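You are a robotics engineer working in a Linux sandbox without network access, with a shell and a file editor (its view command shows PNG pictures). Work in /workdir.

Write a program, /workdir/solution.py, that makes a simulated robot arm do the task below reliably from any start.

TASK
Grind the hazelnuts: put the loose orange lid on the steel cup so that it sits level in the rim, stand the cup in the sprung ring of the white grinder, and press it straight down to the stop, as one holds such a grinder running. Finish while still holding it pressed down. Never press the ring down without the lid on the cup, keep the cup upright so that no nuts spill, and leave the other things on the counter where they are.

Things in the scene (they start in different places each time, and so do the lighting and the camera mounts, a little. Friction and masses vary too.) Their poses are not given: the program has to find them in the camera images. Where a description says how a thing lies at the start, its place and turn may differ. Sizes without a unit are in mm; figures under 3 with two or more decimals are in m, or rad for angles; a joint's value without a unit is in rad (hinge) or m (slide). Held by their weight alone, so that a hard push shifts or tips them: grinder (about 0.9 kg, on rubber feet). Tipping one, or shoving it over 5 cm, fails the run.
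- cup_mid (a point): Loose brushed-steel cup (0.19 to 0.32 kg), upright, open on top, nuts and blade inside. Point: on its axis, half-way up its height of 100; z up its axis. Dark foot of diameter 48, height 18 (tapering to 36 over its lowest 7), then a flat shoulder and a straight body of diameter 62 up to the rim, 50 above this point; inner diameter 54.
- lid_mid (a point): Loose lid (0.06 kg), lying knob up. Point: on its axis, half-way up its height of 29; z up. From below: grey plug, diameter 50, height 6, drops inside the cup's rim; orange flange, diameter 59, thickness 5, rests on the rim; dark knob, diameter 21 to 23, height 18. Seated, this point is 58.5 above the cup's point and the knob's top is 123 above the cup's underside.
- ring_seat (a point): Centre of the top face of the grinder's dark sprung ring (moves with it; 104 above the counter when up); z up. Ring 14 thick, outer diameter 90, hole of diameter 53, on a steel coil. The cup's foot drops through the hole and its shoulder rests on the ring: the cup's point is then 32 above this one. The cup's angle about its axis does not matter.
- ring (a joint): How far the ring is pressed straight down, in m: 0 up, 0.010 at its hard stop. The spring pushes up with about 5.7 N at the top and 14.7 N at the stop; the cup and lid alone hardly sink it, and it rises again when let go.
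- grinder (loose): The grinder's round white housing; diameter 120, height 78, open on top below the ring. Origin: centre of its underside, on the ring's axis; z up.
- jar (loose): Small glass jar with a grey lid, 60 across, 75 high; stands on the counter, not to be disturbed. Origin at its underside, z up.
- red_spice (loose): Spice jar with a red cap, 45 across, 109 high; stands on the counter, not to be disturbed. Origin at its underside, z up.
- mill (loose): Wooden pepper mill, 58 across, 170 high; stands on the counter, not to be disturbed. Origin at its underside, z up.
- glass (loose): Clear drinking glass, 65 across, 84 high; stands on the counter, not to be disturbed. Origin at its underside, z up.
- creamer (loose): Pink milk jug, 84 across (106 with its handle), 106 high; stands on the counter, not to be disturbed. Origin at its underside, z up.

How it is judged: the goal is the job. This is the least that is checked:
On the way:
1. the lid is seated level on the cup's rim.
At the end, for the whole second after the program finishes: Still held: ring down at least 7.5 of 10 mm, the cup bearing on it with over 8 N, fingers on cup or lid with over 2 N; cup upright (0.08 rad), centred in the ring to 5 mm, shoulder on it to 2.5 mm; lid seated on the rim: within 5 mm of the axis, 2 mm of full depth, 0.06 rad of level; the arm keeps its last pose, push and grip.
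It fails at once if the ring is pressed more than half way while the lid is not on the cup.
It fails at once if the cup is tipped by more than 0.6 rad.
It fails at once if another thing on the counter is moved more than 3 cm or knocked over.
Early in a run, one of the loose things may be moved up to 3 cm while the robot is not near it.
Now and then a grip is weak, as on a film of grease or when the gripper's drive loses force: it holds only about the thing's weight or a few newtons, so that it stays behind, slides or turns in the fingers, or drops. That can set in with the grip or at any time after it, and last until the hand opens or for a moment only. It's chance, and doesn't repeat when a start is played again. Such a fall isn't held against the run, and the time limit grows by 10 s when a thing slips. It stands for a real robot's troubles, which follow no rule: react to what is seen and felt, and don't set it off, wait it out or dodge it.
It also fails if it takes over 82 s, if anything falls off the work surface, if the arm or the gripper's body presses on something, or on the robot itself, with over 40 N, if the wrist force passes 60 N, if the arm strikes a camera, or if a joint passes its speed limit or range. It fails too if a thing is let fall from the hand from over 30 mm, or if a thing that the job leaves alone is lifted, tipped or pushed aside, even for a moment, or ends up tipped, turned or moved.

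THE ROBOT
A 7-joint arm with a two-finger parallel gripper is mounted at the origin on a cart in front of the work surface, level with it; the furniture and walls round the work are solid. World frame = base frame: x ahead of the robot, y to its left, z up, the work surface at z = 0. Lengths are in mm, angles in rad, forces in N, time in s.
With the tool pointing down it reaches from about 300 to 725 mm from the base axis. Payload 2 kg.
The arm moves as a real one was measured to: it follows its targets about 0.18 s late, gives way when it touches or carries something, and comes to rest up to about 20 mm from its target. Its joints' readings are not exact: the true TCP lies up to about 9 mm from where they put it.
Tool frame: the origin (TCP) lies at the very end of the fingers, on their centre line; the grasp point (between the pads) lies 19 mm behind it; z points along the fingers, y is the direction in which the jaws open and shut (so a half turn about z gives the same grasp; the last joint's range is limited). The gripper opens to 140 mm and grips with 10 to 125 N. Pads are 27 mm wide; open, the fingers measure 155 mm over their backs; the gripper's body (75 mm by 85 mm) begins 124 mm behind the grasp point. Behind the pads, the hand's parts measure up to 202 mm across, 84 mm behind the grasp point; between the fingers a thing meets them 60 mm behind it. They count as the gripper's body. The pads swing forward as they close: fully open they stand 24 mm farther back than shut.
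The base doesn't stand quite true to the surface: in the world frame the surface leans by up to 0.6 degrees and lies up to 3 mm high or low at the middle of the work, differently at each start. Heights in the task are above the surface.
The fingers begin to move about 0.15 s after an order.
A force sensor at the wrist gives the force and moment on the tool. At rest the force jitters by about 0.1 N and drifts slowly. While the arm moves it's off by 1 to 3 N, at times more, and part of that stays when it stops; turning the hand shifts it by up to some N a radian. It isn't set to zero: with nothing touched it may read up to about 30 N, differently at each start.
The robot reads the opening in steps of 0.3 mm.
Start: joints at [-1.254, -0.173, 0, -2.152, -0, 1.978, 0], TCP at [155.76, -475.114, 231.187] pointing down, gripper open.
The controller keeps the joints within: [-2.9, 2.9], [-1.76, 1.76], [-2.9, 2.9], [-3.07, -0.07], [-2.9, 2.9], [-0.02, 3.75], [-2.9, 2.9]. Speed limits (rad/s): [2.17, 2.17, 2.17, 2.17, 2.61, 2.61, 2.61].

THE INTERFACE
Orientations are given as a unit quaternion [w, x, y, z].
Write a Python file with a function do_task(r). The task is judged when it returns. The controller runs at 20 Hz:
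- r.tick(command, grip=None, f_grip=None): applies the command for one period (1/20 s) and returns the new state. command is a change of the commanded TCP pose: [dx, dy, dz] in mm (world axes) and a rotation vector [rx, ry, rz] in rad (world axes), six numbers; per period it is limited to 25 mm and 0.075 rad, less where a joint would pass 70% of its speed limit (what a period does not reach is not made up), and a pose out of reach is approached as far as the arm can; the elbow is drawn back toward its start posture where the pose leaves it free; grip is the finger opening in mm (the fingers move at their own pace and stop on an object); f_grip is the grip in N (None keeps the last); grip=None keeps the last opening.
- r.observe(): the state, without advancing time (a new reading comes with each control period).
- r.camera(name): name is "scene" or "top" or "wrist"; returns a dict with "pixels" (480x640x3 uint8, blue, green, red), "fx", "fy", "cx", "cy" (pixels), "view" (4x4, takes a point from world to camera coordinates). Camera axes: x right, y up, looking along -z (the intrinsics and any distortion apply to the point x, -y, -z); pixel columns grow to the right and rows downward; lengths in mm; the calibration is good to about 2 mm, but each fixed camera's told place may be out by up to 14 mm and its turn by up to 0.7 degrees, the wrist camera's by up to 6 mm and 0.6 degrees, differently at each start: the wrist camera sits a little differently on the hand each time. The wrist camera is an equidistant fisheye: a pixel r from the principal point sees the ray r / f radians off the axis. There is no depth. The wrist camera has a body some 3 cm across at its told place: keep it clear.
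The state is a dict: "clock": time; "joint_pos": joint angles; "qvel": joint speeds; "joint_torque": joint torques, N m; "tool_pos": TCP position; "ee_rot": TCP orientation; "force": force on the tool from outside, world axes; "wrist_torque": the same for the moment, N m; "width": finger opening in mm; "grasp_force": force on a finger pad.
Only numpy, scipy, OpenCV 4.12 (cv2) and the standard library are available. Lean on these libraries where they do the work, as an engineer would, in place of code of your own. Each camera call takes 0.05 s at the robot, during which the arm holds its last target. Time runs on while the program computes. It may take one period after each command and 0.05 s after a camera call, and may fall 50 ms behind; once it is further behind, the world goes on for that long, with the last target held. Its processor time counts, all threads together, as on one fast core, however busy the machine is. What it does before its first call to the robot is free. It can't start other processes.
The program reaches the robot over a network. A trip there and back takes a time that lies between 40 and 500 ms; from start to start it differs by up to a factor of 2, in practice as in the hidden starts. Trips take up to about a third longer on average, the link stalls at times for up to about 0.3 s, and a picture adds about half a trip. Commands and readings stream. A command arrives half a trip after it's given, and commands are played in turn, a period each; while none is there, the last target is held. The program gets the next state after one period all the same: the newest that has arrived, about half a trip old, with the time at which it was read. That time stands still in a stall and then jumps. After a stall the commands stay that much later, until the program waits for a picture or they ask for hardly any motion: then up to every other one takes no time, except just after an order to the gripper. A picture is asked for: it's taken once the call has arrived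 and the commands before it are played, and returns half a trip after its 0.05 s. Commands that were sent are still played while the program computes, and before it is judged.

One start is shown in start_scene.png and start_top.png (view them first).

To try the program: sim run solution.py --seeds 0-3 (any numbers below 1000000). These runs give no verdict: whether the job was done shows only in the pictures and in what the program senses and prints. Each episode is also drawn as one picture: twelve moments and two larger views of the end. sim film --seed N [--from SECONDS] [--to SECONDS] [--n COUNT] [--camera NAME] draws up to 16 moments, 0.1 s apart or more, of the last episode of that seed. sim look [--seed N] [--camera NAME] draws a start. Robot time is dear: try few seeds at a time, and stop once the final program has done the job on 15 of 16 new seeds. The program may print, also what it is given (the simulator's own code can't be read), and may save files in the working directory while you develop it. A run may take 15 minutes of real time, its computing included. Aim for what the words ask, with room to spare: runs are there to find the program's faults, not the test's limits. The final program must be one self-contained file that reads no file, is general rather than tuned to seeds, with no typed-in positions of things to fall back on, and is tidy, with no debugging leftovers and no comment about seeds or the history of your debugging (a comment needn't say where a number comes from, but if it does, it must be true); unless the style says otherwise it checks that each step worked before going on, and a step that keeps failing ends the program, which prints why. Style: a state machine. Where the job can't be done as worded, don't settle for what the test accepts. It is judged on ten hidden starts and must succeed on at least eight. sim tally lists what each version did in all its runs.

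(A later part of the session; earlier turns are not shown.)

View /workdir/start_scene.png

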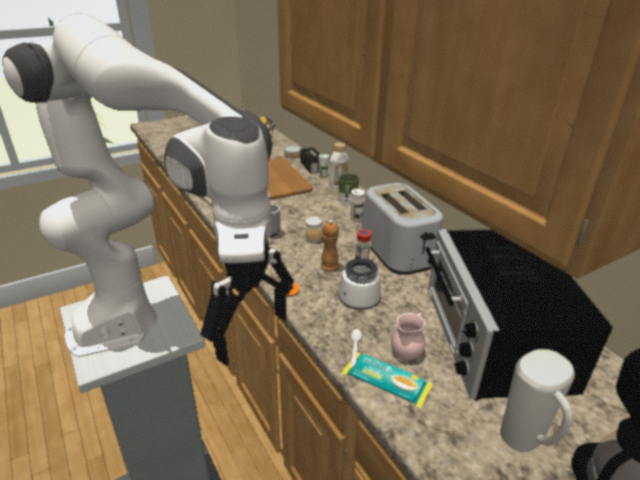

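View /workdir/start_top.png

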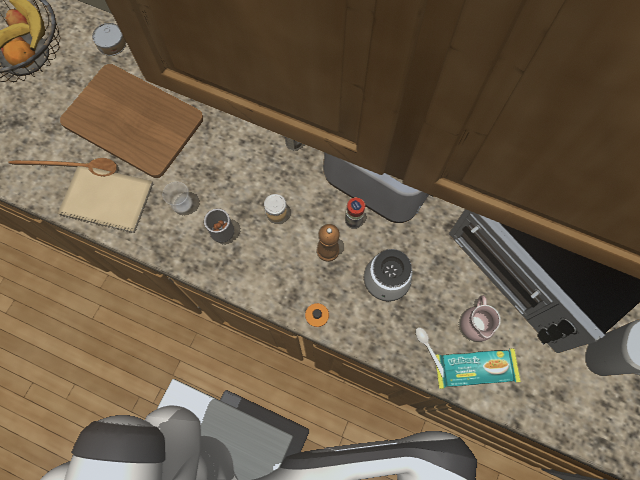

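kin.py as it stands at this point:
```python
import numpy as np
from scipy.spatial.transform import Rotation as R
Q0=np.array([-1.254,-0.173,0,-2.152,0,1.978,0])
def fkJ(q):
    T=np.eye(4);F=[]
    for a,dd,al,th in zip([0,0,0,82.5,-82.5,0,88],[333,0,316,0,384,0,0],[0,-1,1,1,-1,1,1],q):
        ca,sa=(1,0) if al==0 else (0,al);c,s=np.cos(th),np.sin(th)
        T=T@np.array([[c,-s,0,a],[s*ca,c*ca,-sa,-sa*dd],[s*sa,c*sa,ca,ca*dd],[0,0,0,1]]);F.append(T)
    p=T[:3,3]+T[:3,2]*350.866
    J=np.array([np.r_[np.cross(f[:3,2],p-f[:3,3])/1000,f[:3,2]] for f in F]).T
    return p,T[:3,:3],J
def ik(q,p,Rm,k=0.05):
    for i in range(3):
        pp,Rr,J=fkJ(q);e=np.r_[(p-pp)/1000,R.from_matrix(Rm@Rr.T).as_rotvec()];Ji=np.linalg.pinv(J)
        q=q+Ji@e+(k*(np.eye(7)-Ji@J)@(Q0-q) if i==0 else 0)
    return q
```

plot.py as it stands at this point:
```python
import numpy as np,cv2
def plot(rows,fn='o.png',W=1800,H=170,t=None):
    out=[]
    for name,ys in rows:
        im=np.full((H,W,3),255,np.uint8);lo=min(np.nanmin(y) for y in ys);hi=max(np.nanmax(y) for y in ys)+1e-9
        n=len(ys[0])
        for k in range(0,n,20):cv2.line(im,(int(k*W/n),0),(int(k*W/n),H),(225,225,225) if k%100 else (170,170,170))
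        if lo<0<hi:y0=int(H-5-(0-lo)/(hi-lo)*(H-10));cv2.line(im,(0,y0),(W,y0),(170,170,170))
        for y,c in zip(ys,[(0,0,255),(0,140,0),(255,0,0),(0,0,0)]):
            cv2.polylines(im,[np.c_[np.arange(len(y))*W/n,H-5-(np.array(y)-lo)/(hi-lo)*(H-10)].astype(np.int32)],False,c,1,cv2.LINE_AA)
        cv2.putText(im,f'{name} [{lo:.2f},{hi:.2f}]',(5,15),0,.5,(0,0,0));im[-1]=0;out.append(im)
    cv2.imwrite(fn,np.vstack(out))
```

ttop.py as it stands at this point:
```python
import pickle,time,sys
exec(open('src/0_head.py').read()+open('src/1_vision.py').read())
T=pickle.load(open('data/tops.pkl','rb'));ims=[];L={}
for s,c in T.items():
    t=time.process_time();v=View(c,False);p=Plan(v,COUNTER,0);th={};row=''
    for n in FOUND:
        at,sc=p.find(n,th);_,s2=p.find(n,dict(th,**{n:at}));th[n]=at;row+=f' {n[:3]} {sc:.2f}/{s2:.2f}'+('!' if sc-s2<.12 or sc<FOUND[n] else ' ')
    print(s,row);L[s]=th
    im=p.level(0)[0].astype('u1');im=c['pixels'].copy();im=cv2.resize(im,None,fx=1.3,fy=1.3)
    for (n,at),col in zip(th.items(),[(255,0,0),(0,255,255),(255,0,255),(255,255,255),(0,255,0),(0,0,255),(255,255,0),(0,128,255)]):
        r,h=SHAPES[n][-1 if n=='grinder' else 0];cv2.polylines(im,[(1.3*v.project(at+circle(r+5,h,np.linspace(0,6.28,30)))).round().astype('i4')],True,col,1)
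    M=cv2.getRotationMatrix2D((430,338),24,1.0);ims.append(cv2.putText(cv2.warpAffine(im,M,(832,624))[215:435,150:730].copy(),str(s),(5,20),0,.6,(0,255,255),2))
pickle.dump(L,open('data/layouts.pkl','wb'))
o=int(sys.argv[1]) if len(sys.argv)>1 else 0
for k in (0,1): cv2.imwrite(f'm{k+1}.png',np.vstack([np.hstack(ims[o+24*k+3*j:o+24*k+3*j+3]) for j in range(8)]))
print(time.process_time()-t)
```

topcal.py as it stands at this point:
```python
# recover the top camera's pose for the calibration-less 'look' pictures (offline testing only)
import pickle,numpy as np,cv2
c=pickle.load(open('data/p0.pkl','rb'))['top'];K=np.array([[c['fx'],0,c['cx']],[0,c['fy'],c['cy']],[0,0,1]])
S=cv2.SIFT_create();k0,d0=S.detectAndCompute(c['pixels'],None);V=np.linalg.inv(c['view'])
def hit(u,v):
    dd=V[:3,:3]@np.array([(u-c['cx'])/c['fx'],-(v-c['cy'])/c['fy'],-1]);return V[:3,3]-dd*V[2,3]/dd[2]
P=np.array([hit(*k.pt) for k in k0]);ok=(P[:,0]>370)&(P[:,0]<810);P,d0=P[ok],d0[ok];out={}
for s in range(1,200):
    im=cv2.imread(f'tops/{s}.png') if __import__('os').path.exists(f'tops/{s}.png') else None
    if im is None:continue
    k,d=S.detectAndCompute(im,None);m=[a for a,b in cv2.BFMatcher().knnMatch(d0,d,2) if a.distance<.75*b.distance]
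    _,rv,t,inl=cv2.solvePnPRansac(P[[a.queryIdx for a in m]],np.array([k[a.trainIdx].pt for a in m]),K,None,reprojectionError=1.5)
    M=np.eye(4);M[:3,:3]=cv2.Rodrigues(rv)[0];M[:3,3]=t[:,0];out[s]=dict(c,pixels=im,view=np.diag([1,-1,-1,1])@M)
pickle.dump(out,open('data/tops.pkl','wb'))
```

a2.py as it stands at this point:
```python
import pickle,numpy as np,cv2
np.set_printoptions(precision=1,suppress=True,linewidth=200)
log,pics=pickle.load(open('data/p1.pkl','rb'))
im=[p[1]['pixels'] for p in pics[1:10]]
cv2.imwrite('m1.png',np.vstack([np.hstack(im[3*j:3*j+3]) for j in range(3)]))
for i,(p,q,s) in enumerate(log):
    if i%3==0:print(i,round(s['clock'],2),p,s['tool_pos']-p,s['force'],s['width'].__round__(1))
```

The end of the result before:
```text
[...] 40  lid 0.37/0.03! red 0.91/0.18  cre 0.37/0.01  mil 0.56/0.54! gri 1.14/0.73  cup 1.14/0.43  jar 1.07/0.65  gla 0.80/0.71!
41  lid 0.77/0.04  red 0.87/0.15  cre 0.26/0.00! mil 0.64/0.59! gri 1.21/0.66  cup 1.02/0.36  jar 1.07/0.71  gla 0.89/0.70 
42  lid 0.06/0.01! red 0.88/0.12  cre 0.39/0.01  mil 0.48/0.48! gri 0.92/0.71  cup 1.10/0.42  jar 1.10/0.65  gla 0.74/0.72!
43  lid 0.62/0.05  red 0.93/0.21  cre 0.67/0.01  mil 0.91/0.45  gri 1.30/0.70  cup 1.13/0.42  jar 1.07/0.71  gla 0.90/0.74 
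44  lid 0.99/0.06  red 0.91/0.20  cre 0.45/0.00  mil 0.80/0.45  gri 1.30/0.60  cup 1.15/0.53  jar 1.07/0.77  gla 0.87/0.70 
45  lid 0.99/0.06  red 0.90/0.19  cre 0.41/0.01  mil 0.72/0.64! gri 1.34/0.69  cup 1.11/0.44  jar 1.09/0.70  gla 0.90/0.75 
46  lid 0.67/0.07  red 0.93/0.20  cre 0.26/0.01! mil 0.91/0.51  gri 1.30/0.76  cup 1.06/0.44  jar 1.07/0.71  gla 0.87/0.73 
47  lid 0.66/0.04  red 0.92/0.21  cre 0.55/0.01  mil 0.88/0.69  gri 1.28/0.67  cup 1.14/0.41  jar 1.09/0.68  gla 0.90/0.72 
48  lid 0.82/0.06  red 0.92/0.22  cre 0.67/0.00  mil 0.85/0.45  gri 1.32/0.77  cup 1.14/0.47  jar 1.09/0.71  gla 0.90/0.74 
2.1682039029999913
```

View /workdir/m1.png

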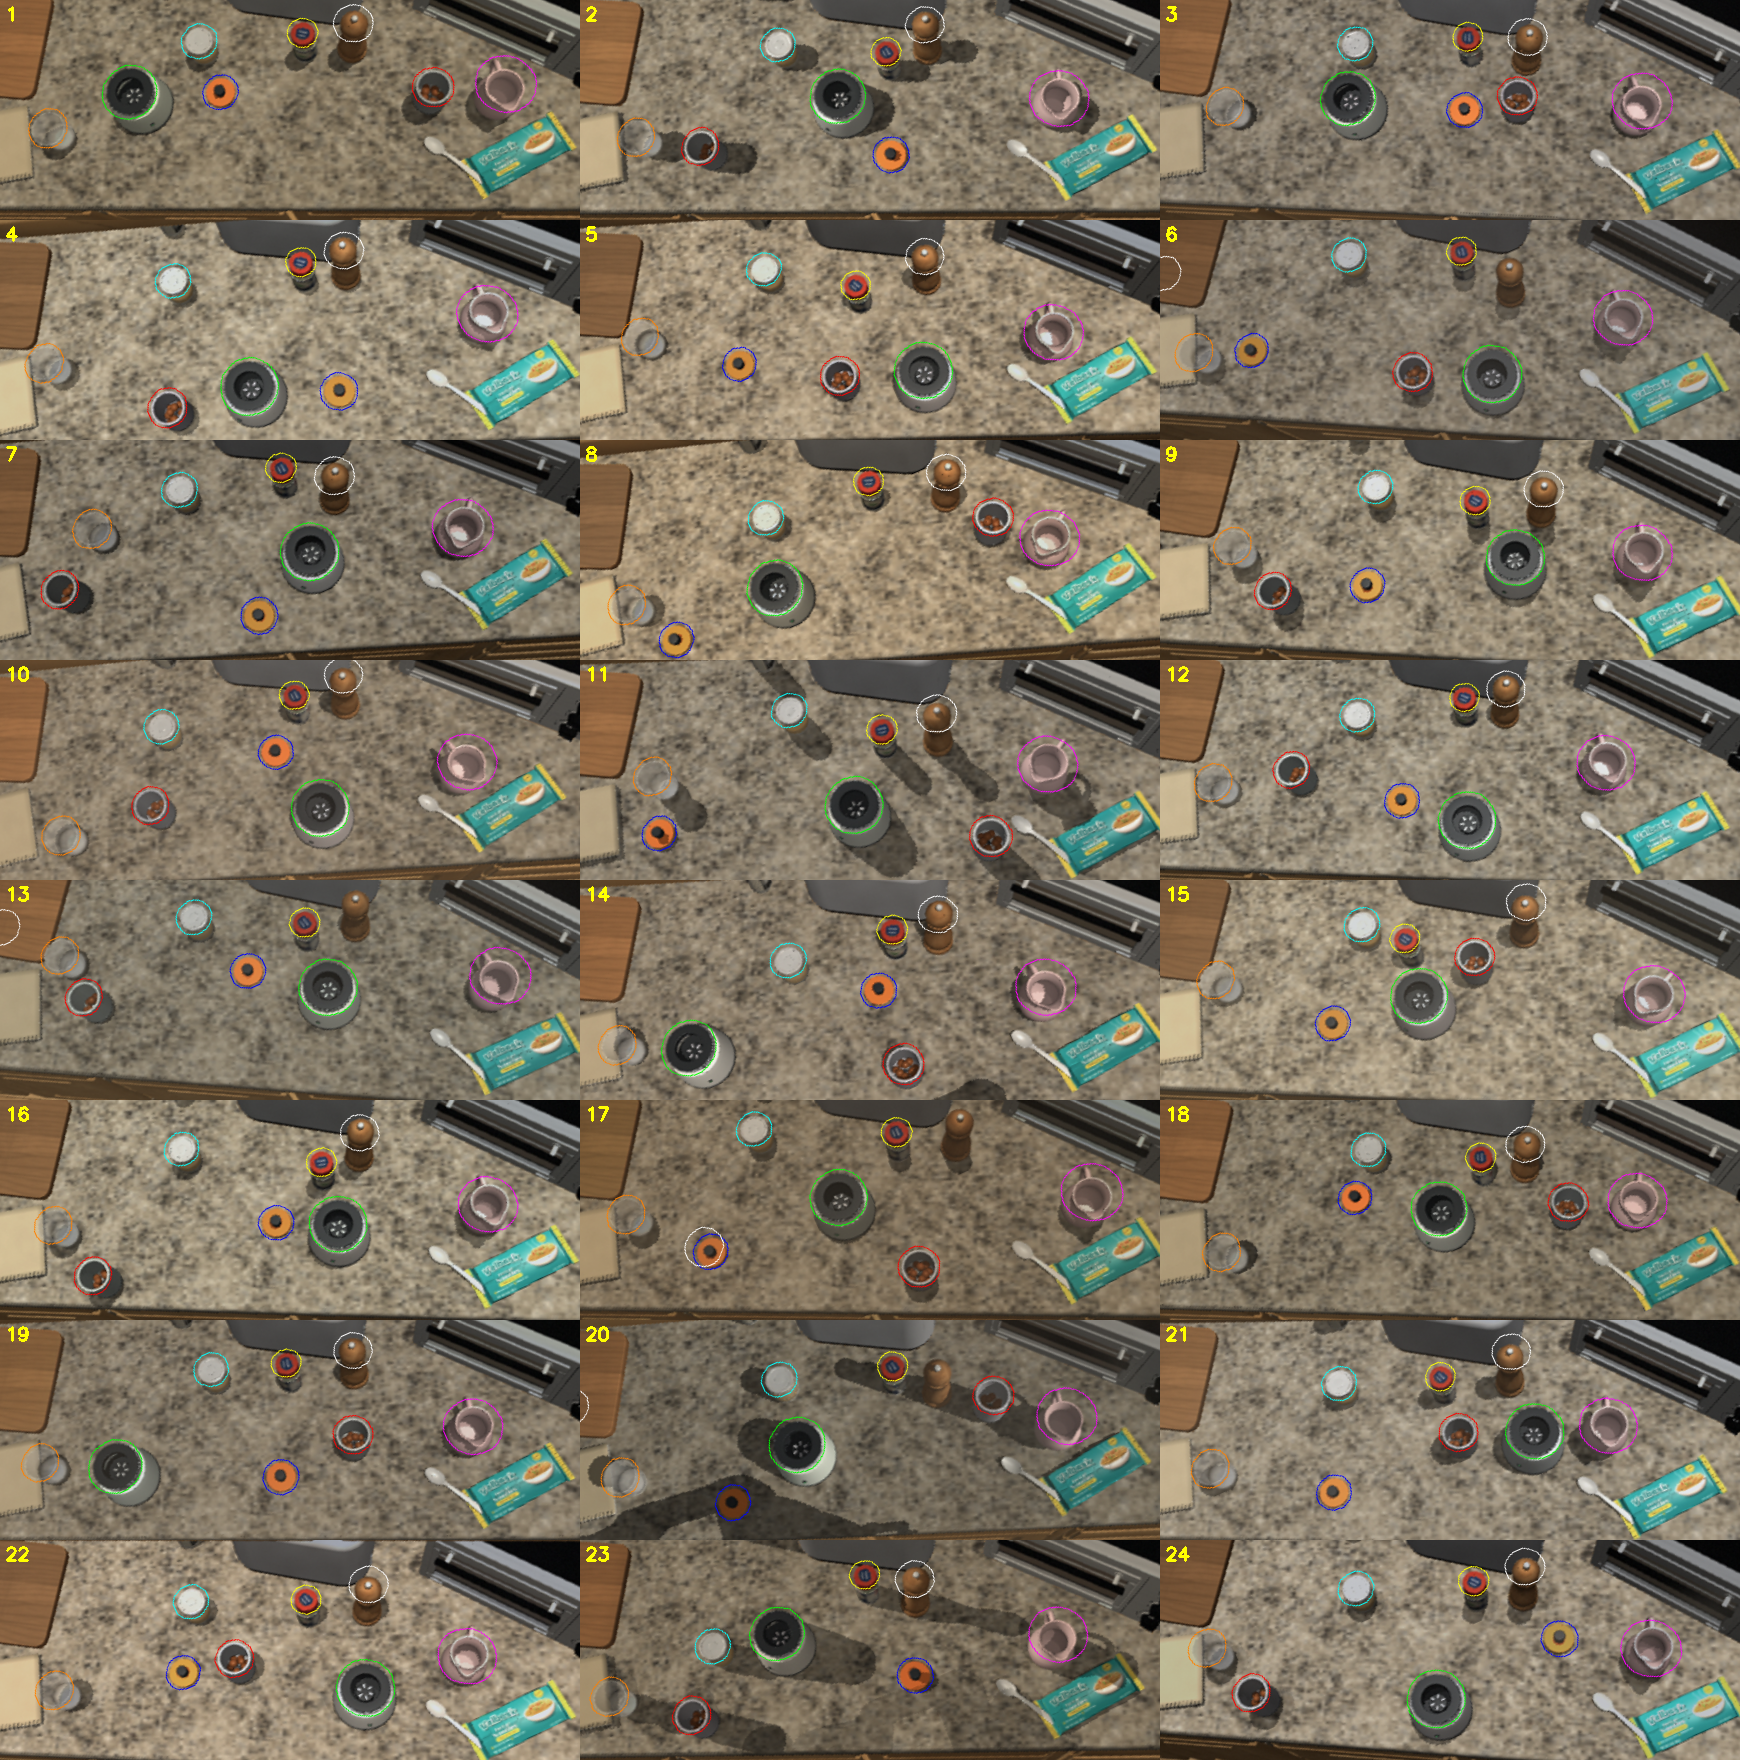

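```bash
cd /workdir; cat > col.py <<'E'
import pickle
exec(open('src/0_head.py').read()+open('src/1_vision.py').read())
np.set_printoptions(precision=2,suppress=True,linewidth=200)
T=pickle.load(open('data/tops.pkl','rb'));L=pickle.load(open('data/layouts.pkl','rb'))
for s in(1,4,9,15,20,24,25,31,34,42,46):
    v=View(T[s],False);p=Plan(v,COUNTER,0);o=f'{s} {p.counter} '
    for n,r,h in(('lid',21,11),('mill',14,140),('creamer',25,60),('red_spice',17,106)):
        c=np.median(v.sample(v.project(L[s][n]+circle(r,h,np.linspace(0,6,20)))[None])[0][0],0);lg=np.log((c+6)/(p.counter+6))
        o+=f'| {n[:3]} {c} w{warmth(c):.2f} r{lg[2]-lg[1]:.2f} y{lg[1]-lg[0]:.2f}'
    print(o)
E
python3 col.py
```

```text
1 [ 89.61 110.91 125.34] | lid [ 54.56 118.81 224.43] w0.58 r0.50 y0.52| mil [39.34 67.06 90.65] w0.36 r0.16 y0.28| cre [ 77.15  83.78 102.28] w0.13 r0.07 y-0.12| red [ 36.96  53.09 166.39] w0.60 r0.95 y0.12
4 [115.37 136.62 147.24] | lid [ 68.03 150.88 211.4 ] w0.49 r0.25 y0.59| mil [ 48.04  81.82 118.49] w0.39 r0.28 y0.32| cre [104.26 109.54 130.34] w0.11 r0.09 y-0.11| red [ 46.39  66.16 202.74] w0.60 r0.99 y0.16
9 [105.58 125.04 136.32] | lid [ 79.06 163.97 217.36] w0.45 r0.19 y0.53| mil [ 44.98  74.18 101.59] w0.36 r0.21 y0.29| cre [ 86.08  89.78 107.16] w0.10 r0.08 y-0.12| red [ 45.94  65.33 200.04] w0.60 r0.98 y0.16
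15 [113.38 134.31 145.12] | lid [ 71.59 144.99 207.86] w0.47 r0.27 y0.50| mil [ 69.25 110.12 148.26] w0.34 r0.21 y0.27| cre [ 85.19  91.07 106.17] w0.10 r0.07 y-0.10| red [ 55.18  73.04 198.4 ] w0.54 r0.88 y0.09
20 [ 77.86  92.12 103.48] | lid [22.15 52.84 97.72] w0.57 r0.46 y0.58| mil [ 51.88  82.1  117.55] w0.36 r0.23 y0.26| cre [ 84.22  88.73 104.51] w0.10 r0.04 y-0.11| red [ 32.99  46.92 141.44] w0.58 r0.91 y0.15
24 [108.32 125.63 135.13] | lid [ 74.76 150.98 185.01] w0.41 r0.13 y0.52| mil [ 52.92  88.5  122.01] w0.37 r0.23 y0.33| cre [77.33 79.65 95.02] w0.10 r0.10 y-0.11| red [ 43.45  59.62 188.38] w0.59 r1.02 y0.14
25 [ 94.58 111.86 125.71] | lid [ 61.77 120.74 223.08] w0.54 r0.48 y0.47| mil [ 65.83 103.77 147.84] w0.36 r0.23 y0.27| cre [ 94.17  99.38 118.52] w0.11 r0.06 y-0.11| red [ 47.46  64.17 174.38] w0.54 r0.83 y0.11
31 [109.28 131.11 142.25] | lid [ 89.28 173.47 227.13] w0.42 r0.18 y0.46| mil [ 57.31  94.75 135.19] w0.38 r0.26 y0.29| cre [70.89 75.29 89.06] w0.11 r0.08 y-0.12| red [ 48.44  67.25 202.64] w0.59 r0.97 y0.12
34 [100.07 121.74 135.65] | lid [ 65.1  136.04 204.13] w0.49 r0.29 y0.51| mil [ 62.21 128.22 204.34] w0.51 r0.35 y0.49| cre [ 77.07  84.48 100.1 ] w0.12 r0.06 y-0.10| red [ 49.88  66.46 184.67] w0.55 r0.86 y0.07
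42 [102.57 118.25 127.11] | lid [ 80.   148.49 199.95] w0.41 r0.22 y0.45| mil [ 61.03  91.41 124.7 ] w0.32 r0.23 y0.24| cre [ 87.63  89.97 104.58] w0.08 r0.07 y-0.11| red [ 53.6   69.37 187.06] w0.53 r0.87 y0.10
46 [ 94.62 113.45 124.5 ] | lid [ 56.93 126.1  193.  ] w0.52 r0.32 y0.57| mil [ 42.75  74.1  109.1 ] w0.40 r0.27 y0.33| cre [65.89 72.69 82.59] w0.10 r0.03 y-0.08| red [ 38.27  54.7  173.75] w0.60 r1.00 y0.14
```

```bash
cd /workdir; cat > armsim.py <<'E'
# offline stand-in for the arm, fitted to the probe log
import numpy as np
from kin import *
from collections import deque
KQ=np.array([40,30,50,25,35,25,10.]);KX=np.array([400]*3+[15.]*3);DQ=np.array([4,6,5,5,3,2,1.]);DX=np.array([37]*3+[2.]*3)
FR=np.array([.77,.95,.85,.75,.83,.72,.33])
def frames(q):
    T=np.eye(4);F=[]
    for a,dd,al,th in zip([0,0,0,.0825,-.0825,0,.088],[.333,0,.316,0,.384,0,0],[0,-1,1,1,-1,1,1],q):
        ca,sa=(1,0) if al==0 else (0,al);c,s=np.cos(th),np.sin(th)
        T=T@np.array([[c,-s,0,a],[s*ca,c*ca,-sa,-sa*dd],[s*sa,c*sa,ca,ca*dd],[0,0,0,1]]);F.append(T)
    return np.array(F)
class Sim:
    def __init__(s,lag=4,fr=1.,bias=0.,q=Q0,kn=.035,load=0):
        s.q=q.copy();s.qd=q.copy();s.v=np.zeros(7);s.p,s.R,_=fkJ(q);s.fr=FR*fr;s.bias=bias;s.t=0;s.kn=kn;s.load=load
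        s.buf=deque([s.state()]*lag);s.last=s.state()
    def state(s):
        p,Rm,_=fkJ(s.q);return dict(clock=s.t,joint_pos=s.q.copy(),qvel=s.v.copy(),tool_pos=p,ee_rot=R.from_matrix(Rm).as_quat(scalar_first=True),force=np.zeros(3),width=50.,grasp_force=0)
    def observe(s):return s.last
    def tick(s,c,grip=None,f_grip=None):
        c=np.array(c);s.p=s.p+c[:3];s.R=R.from_rotvec(c[3:]).as_matrix()@s.R;q=s.qd;q0=q
        for i in range(2):
            pp,Rr,J=fkJ(q);e=np.r_[(s.p-pp)/1000,R.from_matrix(s.R@Rr.T).as_rotvec()];Ji=np.linalg.pinv(J)
            q=q+Ji@e+(s.kn*(np.eye(7)-Ji@J)@(np.array([0,0,1,0,0,0,0])*(Q0-q)) if i==0 else 0)
        s.qd=q;F=frames(s.q);Z=F[:,:3,2];O=F[:,:3,3]
        Jp=lambda p,n:np.cross(Z,p-O).T*(np.arange(7)<n)
        J=np.r_[Jp(O[6]+Z[6]*.107,7),Z.T];K=np.diag(KQ)+J.T@(KX[:,None]*J);D=np.diag(DQ)+J.T@(DX[:,None]*J)
        M=np.eye(7)*.15
        for m,p,n in((3.2,O[2],3),(3.6,(O[3]*3+O[4])/4,4),(2.9,O[4],5),(1.9,O[6]+Z[6]*.14,7)):A=Jp(p,n);M+=m*A.T@A
        h=.0125;A=M+h*D
        for k in range(4):
            b=M@s.v+h*(K@(q0+(q-q0)*(k+1)/4-s.q)+s.bias-J[2]*s.load);v=s.v.copy()
            for it in range(8):
                for j in range(7):
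                    r=b[j]-A[j]@v+A[j,j]*v[j];v[j]=np.sign(r)*max(abs(r)-h*s.fr[j],0)/A[j,j]
            s.v=v;s.q=s.q+h*v
        s.t+=.05;s.buf.append(s.state());s.last=s.buf.popleft();return s.last
if __name__=='__main__':
    import pickle;from plot import plot
    log,_=pickle.load(open('data/p2.pkl','rb'));S=Sim();X=[]
    for p,qq,st in log:X.append(S.tick(np.r_[p-S.p,R.from_matrix(R.from_quat(qq).as_matrix()@S.R.T).as_rotvec()])['tool_pos'])
    X=np.array(X);Y=np.array([l[2]['tool_pos'] for l in log]);P=np.array([l[0] for l in log])
    plot([(f'p{k}',[P[85:,k],Y[85:,k],X[85:,k]]) for k in range(3)]+[(f'e{k}',[(Y-P)[:90,k],(X-P)[:90,k]]) for k in range(3)])
E
python3 armsim.py
```

View /workdir/o.png

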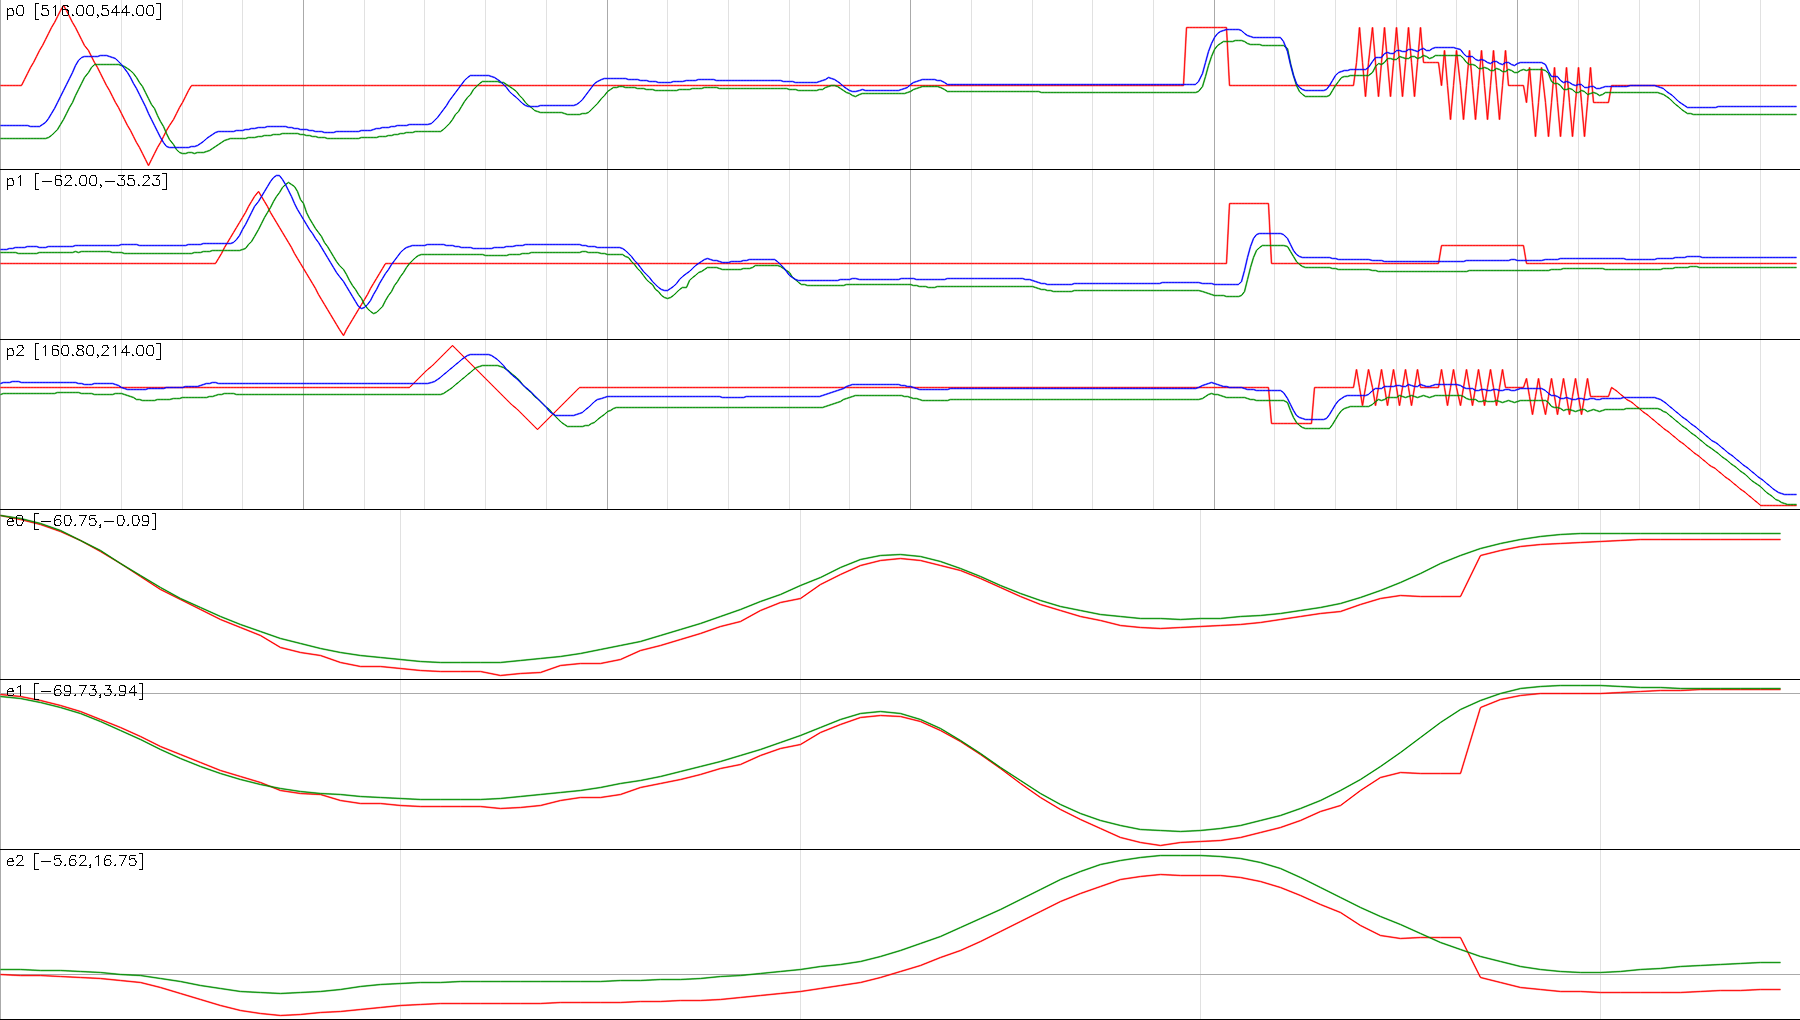

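```bash
cd /workdir; cat > src/3_arm.py <<'E'
# ------------------------------------------------------------------------------- the arm

LINKS = [(0, 333, 0), (0, 0, -1), (0, 316, 1), (82.5, 0, 1), (-82.5, 384, -1), (0, 0, 1), (88, 0, 1)]
WRIST_TO_FLANGE, WRIST_TO_TCP = 107.0, 350.9
# The arm behaves as springs at the joints and at the flange, with dry friction in the joints (SI units).
JOINT_SPRINGS = np.array([40, 30, 50, 25, 35, 25, 10.0])
FLANGE_SPRINGS = np.array([400, 400, 400, 15, 15, 15.0])
JOINT_FRICTION = np.array([0.77, 0.95, 0.85, 0.75, 0.83, 0.72, 0.33])
TO_MM = np.array([1000, 1000, 1000, 1, 1, 1.0])


def joint_frames(joints):
    pose, frames = np.eye(4), []
    for (a, d, twist), angle in zip(LINKS, joints):
        ca, sa, c, s = 1 - abs(twist), twist, np.cos(angle), np.sin(angle)
        pose = pose @ np.array([[c, -s, 0, a], [s * ca, c * ca, -sa, -sa * d],
                                [s * sa, c * sa, ca, ca * d], [0, 0, 0, 1]])
        frames.append(pose)
    return np.array(frames)


def jacobian(frames, reach):
    """SI Jacobian of the point `reach` mm beyond the last joint."""
    axes, origins = frames[:, :3, 2], frames[:, :3, 3]
    return np.r_[np.cross(axes, origins[-1] + reach * axes[-1] - origins).T / 1000, axes.T]


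class Arm:
    """Holds the TCP on `target` to about a millimetre, against friction, sag and load."""

    FRICTION_SHARE = 0.8      # under-compensating keeps the loop free of chatter
    FRICTION_RAMP = 0.003     # joint error at which the compensation is full
    TRIM_GAIN = np.array([1.5, 1.5, 1.5, 0.8, 0.8, 0.8])
    TRIM_LIMIT = np.array([12, 12, 12, 0.03, 0.03, 0.03])
    LAG = 8                   # periods from a command to its effect in the readings
    DRIFT = 0.1

    def __init__(self, robot):
        self.robot = robot
        self.state = robot.observe()
        self.target, self.rotation = self.position, self.orientation
        self.sent, self.sent_rotation = self.target, self.rotation
        self.recent = deque([(self.target, self.rotation)] * self.LAG, self.LAG)
        self.forces = deque([self.state["force"]], 6)
        self.trim = np.zeros(6)
        self.push = 0.0           # downward force asked of the tool
        self.touching = False     # height is then left to the contact
        self.guard = None         # called after every period

    @property
    def position(self):
        return np.array(self.state["tool_pos"], float)

    @property
    def orientation(self):
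        return Rotation.from_quat(self.state["ee_rot"], scalar_first=True)

    @property
    def pose(self):
        return frame(self.position, self.orientation)

    @property
    def width(self):
        return self.state["width"]

    @property
    def force(self):
        return np.mean(self.forces, 0)

    def error(self, position, rotation):
        return np.r_[position - self.position, (rotation * self.orientation.inv()).as_rotvec()]

    def update_trim(self):
        """Integrates the error, except along the motion, where it is only lag."""
        error = self.error(*self.recent[0])
        travel = self.target - self.recent[0][0]
        distance = np.linalg.norm(travel)
        if distance > 20 or (self.rotation * self.recent[0][1].inv()).magnitude() > 0.02:
            return
        if distance > 0.5:
            error[:3] -= travel * (error[:3] @ travel) / distance ** 2
        if self.touching:
            error[2] = 0
        error = np.clip(error, -self.TRIM_LIMIT / 3, self.TRIM_LIMIT / 3)
        self.trim = np.clip(self.trim + self.TRIM_GAIN * DT * error, -self.TRIM_LIMIT, self.TRIM_LIMIT)

    def feed_forward(self):
        """Offset of the command that winds the springs up to beat friction and give the push."""
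        joints = self.state["joint_pos"]
        frames = joint_frames(joints)
        flange, tcp = jacobian(frames, WRIST_TO_FLANGE), jacobian(frames, WRIST_TO_TCP)
        stiffness = np.diag(JOINT_SPRINGS) + flange.T @ (FLANGE_SPRINGS[:, None] * flange)
        inverse = np.linalg.pinv(tcp)
        wanted = inverse @ (self.error(self.target, self.rotation) / TO_MM)
        wanted -= self.DRIFT * joints[2] * (np.eye(7) - inverse @ tcp)[2]     # the elbow creeps back
        torque = self.FRICTION_SHARE * JOINT_FRICTION * np.clip(wanted / self.FRICTION_RAMP, -1, 1)
        return TO_MM * (tcp @ np.linalg.solve(stiffness, torque - self.push * tcp[2]))

    def tick(self, grip=None, f_grip=None):
        self.update_trim()
        offset = self.trim + self.feed_forward()
        step = self.target + offset[:3] - self.sent
        turn = (Rotation.from_rotvec(offset[3:]) * self.rotation * self.sent_rotation.inv()).as_rotvec()
        step *= min(1.0, 22.0 / (np.linalg.norm(step) + 1e-9))
        turn *= min(1.0, 0.06 / (np.linalg.norm(turn) + 1e-9))
        self.state = self.robot.tick(np.r_[step, turn], grip, f_grip)
        self.sent, self.sent_rotation = self.sent + step, Rotation.from_rotvec(turn) * self.sent_rotation
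        self.recent.append((self.target, self.rotation))
        self.forces.append(self.state["force"])
        if self.guard:
            self.guard()

    def wait(self, seconds):
        for _ in range(round(seconds / DT)):
            self.tick()

    def move(self, position, rotation=None, speed=220.0):
        """Runs the target along a straight line, starting and stopping smoothly."""
        start, start_rotation = self.target, self.rotation
        turn = np.zeros(3) if rotation is None else (rotation * start_rotation.inv()).as_rotvec()
        distance, angle = np.linalg.norm(position - start), np.linalg.norm(turn)
        seconds = max(1.5 * distance / speed, np.sqrt(6 * distance / 1200), 1.5 * angle / 0.9, DT)
        for u in np.linspace(0, 1, int(np.ceil(seconds / DT)) + 1)[1:]:
            u = u * u * (3 - 2 * u)
            self.target = start + u * (position - start)
            self.rotation = Rotation.from_rotvec(u * turn) * start_rotation
            self.tick()

    def settle(self, tolerance=2.0, timeout=1.5):
        """Waits until the TCP stays within `tolerance` of the target; says whether it did."""
        good = 0
        for _ in range(round(timeout / DT)):
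            self.tick()
            error = (self.target - self.position) * [1, 1, 0.5]
            good = good + 1 if np.linalg.norm(error) < tolerance else 0
            if good >= 3:
                return True
        return False


E
cat > tservo.py <<'E'
import sys
from armsim import Sim,Q0,ik,fkJ
exec(open('src/0_head.py').read()+open('src/3_arm.py').read())
from multiprocessing import Pool
def trial(a):
    seed,par=a;g=np.random.default_rng(seed)
    A=type('A',(Arm,),par);S=Sim(lag=g.integers(3,8),fr=g.uniform(.85,1.15,7),bias=g.normal(0,.08,7),load=g.uniform(1,3),q=np.array([-.4,-.2,0,-2.3,0,2.2,-.4]));arm=A(S)
    lean=np.radians(g.uniform(0,12));rp=lambda z:np.array([g.uniform(430,620),g.uniform(-330,330),z])
    arm.move(rp(160),hand_rotation(g.uniform(-.7,.7),lean));arm.wait(2)
    p=rp(200);arm.move(p,hand_rotation(g.uniform(-.7,.7),lean));t=S.t;arm.settle(3);t1=S.t-t;arm.wait(.2)
    p=p+np.r_[g.normal(0,5,2),-72];arm.move(p,speed=120);t=S.t;arm.settle(1.5);t2=S.t-t
    arm.move(p+np.r_[g.normal(0,1,2),0]);t=S.t;arm.settle(.7,2);t3=S.t-t;E=[]
    for i in range(40):
        arm.target=arm.target-[0,0,.6];arm.tick();x=fkJ(S.q)[0];E.append(np.r_[x[:2]-arm.target[:2],x[2]-p[2]])
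    E=np.array(E);e=np.hypot(E[:,0],E[:,1])
    return t1,t2,t3,np.interp(6,-E[:,2],e),np.interp(12,-E[:,2],e),np.interp(18,-E[:,2],e),np.degrees(np.linalg.norm(arm.error(arm.target,arm.rotation)[3:5]))
if __name__=='__main__':
  np.set_printoptions(precision=2,suppress=True,linewidth=200)
  with Pool(4) as P:
    for par in eval(sys.argv[1]):
        r=np.array(P.map(trial,[(s,par) for s in range(40)]));print(par,'\n  mean',r.mean(0),'p95',np.percentile(r,95,axis=0),flush=True)
E
OMP_NUM_THREADS=1 python3 tservo.py "[{},{'FRICTION_SHARE':0},{'FRICTION_SHARE':.6},{'FRICTION_RAMP':.006},{'FRICTION_RAMP':.0015},{'DRIFT':0},{'DRIFT':.3},{'TRIM_GAIN':np.array([2.2]*3+[.8]*3)},{'TRIM_GAIN':np.array([1.5]*3+[0]*3)},{'TRIM_GAIN':np.array([.9]*3+[.4]*3)}]"
```

```text
{} 
  mean [0.65 0.75 1.22 1.11 0.52 0.32 0.07] p95 [1.26 1.4  2.   2.26 1.23 0.67 0.12]
{'FRICTION_SHARE': 0} 
  mean [1.32 1.43 1.43 1.83 1.87 0.96 0.1 ] p95 [1.5  1.5  2.   3.13 3.51 2.15 0.2 ]
{'FRICTION_SHARE': 0.6} 
  mean [0.89 1.02 1.02 1.44 0.64 0.35 0.08] p95 [1.5  1.5  2.   2.16 1.76 0.71 0.19]
{'FRICTION_RAMP': 0.006} 
  mean [0.77 0.81 1.37 1.53 0.67 0.42 0.1 ] p95 [1.5  1.5  2.   3.15 1.57 0.85 0.16]
{'FRICTION_RAMP': 0.0015} 
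  mean [0.65 0.72 1.12 0.9  0.36 0.22 0.05] p95 [1.3  1.4  2.   1.75 0.75 0.59 0.11]
{'DRIFT': 0} 
  mean [0.69 0.79 1.31 1.18 0.73 0.45 0.07] p95 [1.35 1.4  2.   2.12 1.71 1.11 0.14]
{'DRIFT': 0.3} 
  mean [0.63 0.75 1.1  1.05 0.45 0.26 0.06] p95 [1.4  1.25 2.   2.28 1.09 0.46 0.1 ]
{'TRIM_GAIN': array([2.2, 2.2, 2.2, 0.8, 0.8, 0.8])} 
  mean [0.69 0.82 1.17 1.18 0.52 0.56 0.07] p95 [1.16 1.45 2.   2.36 1.46 1.2  0.11]
{'TRIM_GAIN': array([1.5, 1.5, 1.5, 0. , 0. , 0. ])} 
  mean [0.63 0.85 1.46 1.26 0.87 0.66 0.49] p95 [1.25 1.5  2.   2.98 2.55 1.85 0.7 ]
{'TRIM_GAIN': array([0.9, 0.9, 0.9, 0.4, 0.4, 0.4])} 
  mean [0.58 0.76 1.25 1.14 0.7  0.45 0.11] p95 [0.97 1.5  2.   2.26 1.53 0.97 0.17]
```

```bash
cd /workdir; OMP_NUM_THREADS=1 python3 tservo.py "[{'FRICTION_RAMP':.0015,'DRIFT':.25},{'FRICTION_RAMP':.002,'DRIFT':.25,'FRICTION_SHARE':.9},{'FRICTION_RAMP':.0015,'DRIFT':.25,'TRIM_GAIN':np.array([1.2]*3+[.8]*3)},{'FRICTION_RAMP':.001,'DRIFT':.15,'TRIM_GAIN':np.array([1.2]*3+[.6]*3)}]"
cat > a7.py <<'E'
import pickle
exec(open('src/0_head.py').read()+open('src/1_vision.py').read())
log,pics=pickle.load(open('data/p1.pkl','rb'));D={p[0]:p for p in pics}
# side-on redraw of the grinder through its axis, to read its profile
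out=[]
for tag,n,g in(('ring','grinder',(575,222)),('lid','grinder',(575,222)),('cup','cup',(568,-325))):
    v=View(D[tag][1],True);at,sc=Plan(v,(g[0]-40,g[0]+40,g[1]-40,g[1]+40),4).find(n,{});print(at,sc)
    im=cv2.resize((255*(v.bgr/255)**.7).astype('u1'),None,fx=4,fy=4,interpolation=cv2.INTER_CUBIC)
    for r,h in ([(60,0),(60,6),(60,60),(55,78),(45,90),(45,104),(26.5,104)] if n=='grinder' else [(31,18),(31,100),(27,100)]):
        for p in v.project(at+circle(r,h,np.linspace(0,6.28,50))):cv2.circle(im,tuple((p*4+1.5).round().astype(int)),1,(0,0,255),-1)
    c=(v.project(at+[0,0,55])*4).astype(int);out.append(im[c[1]-400:c[1]+400,c[0]-350:c[0]+350])
cv2.imwrite('o.png',np.hstack(out))
E
python3 a7.py
```

View /workdir/o.png

```text
{'FRICTION_RAMP': 0.0015, 'DRIFT': 0.25} 
  mean [0.62 0.73 1.01 0.95 0.36 0.19 0.05] p95 [1.4  1.26 1.91 1.98 0.93 0.51 0.09]
{'FRICTION_RAMP': 0.002, 'DRIFT': 0.25, 'FRICTION_SHARE': 0.9} 
  mean [0.5  0.73 1.09 1.01 0.41 0.17 0.04] p95 [0.91 1.15 2.   1.83 1.08 0.34 0.09]
{'FRICTION_RAMP': 0.0015, 'DRIFT': 0.25, 'TRIM_GAIN': array([1.2, 1.2, 1.2, 0.8, 0.8, 0.8])} 
  mean [0.59 0.73 1.   0.94 0.45 0.18 0.04] p95 [1.2  1.3  1.91 1.84 1.06 0.47 0.1 ]
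{'FRICTION_RAMP': 0.001, 'DRIFT': 0.15, 'TRIM_GAIN': array([1.2, 1.2, 1.2, 0.6, 0.6, 0.6])} 
  mean [0.6  0.71 1.07 0.98 0.45 0.14 0.05] p95 [1.2  1.25 2.   2.24 1.12 0.37 0.11]
[585. 204.   4.] 1.1306451559066772
[583. 204.   4.] 1.0039623975753784
[ 576. -353.    4.] 0.8517916798591614
```

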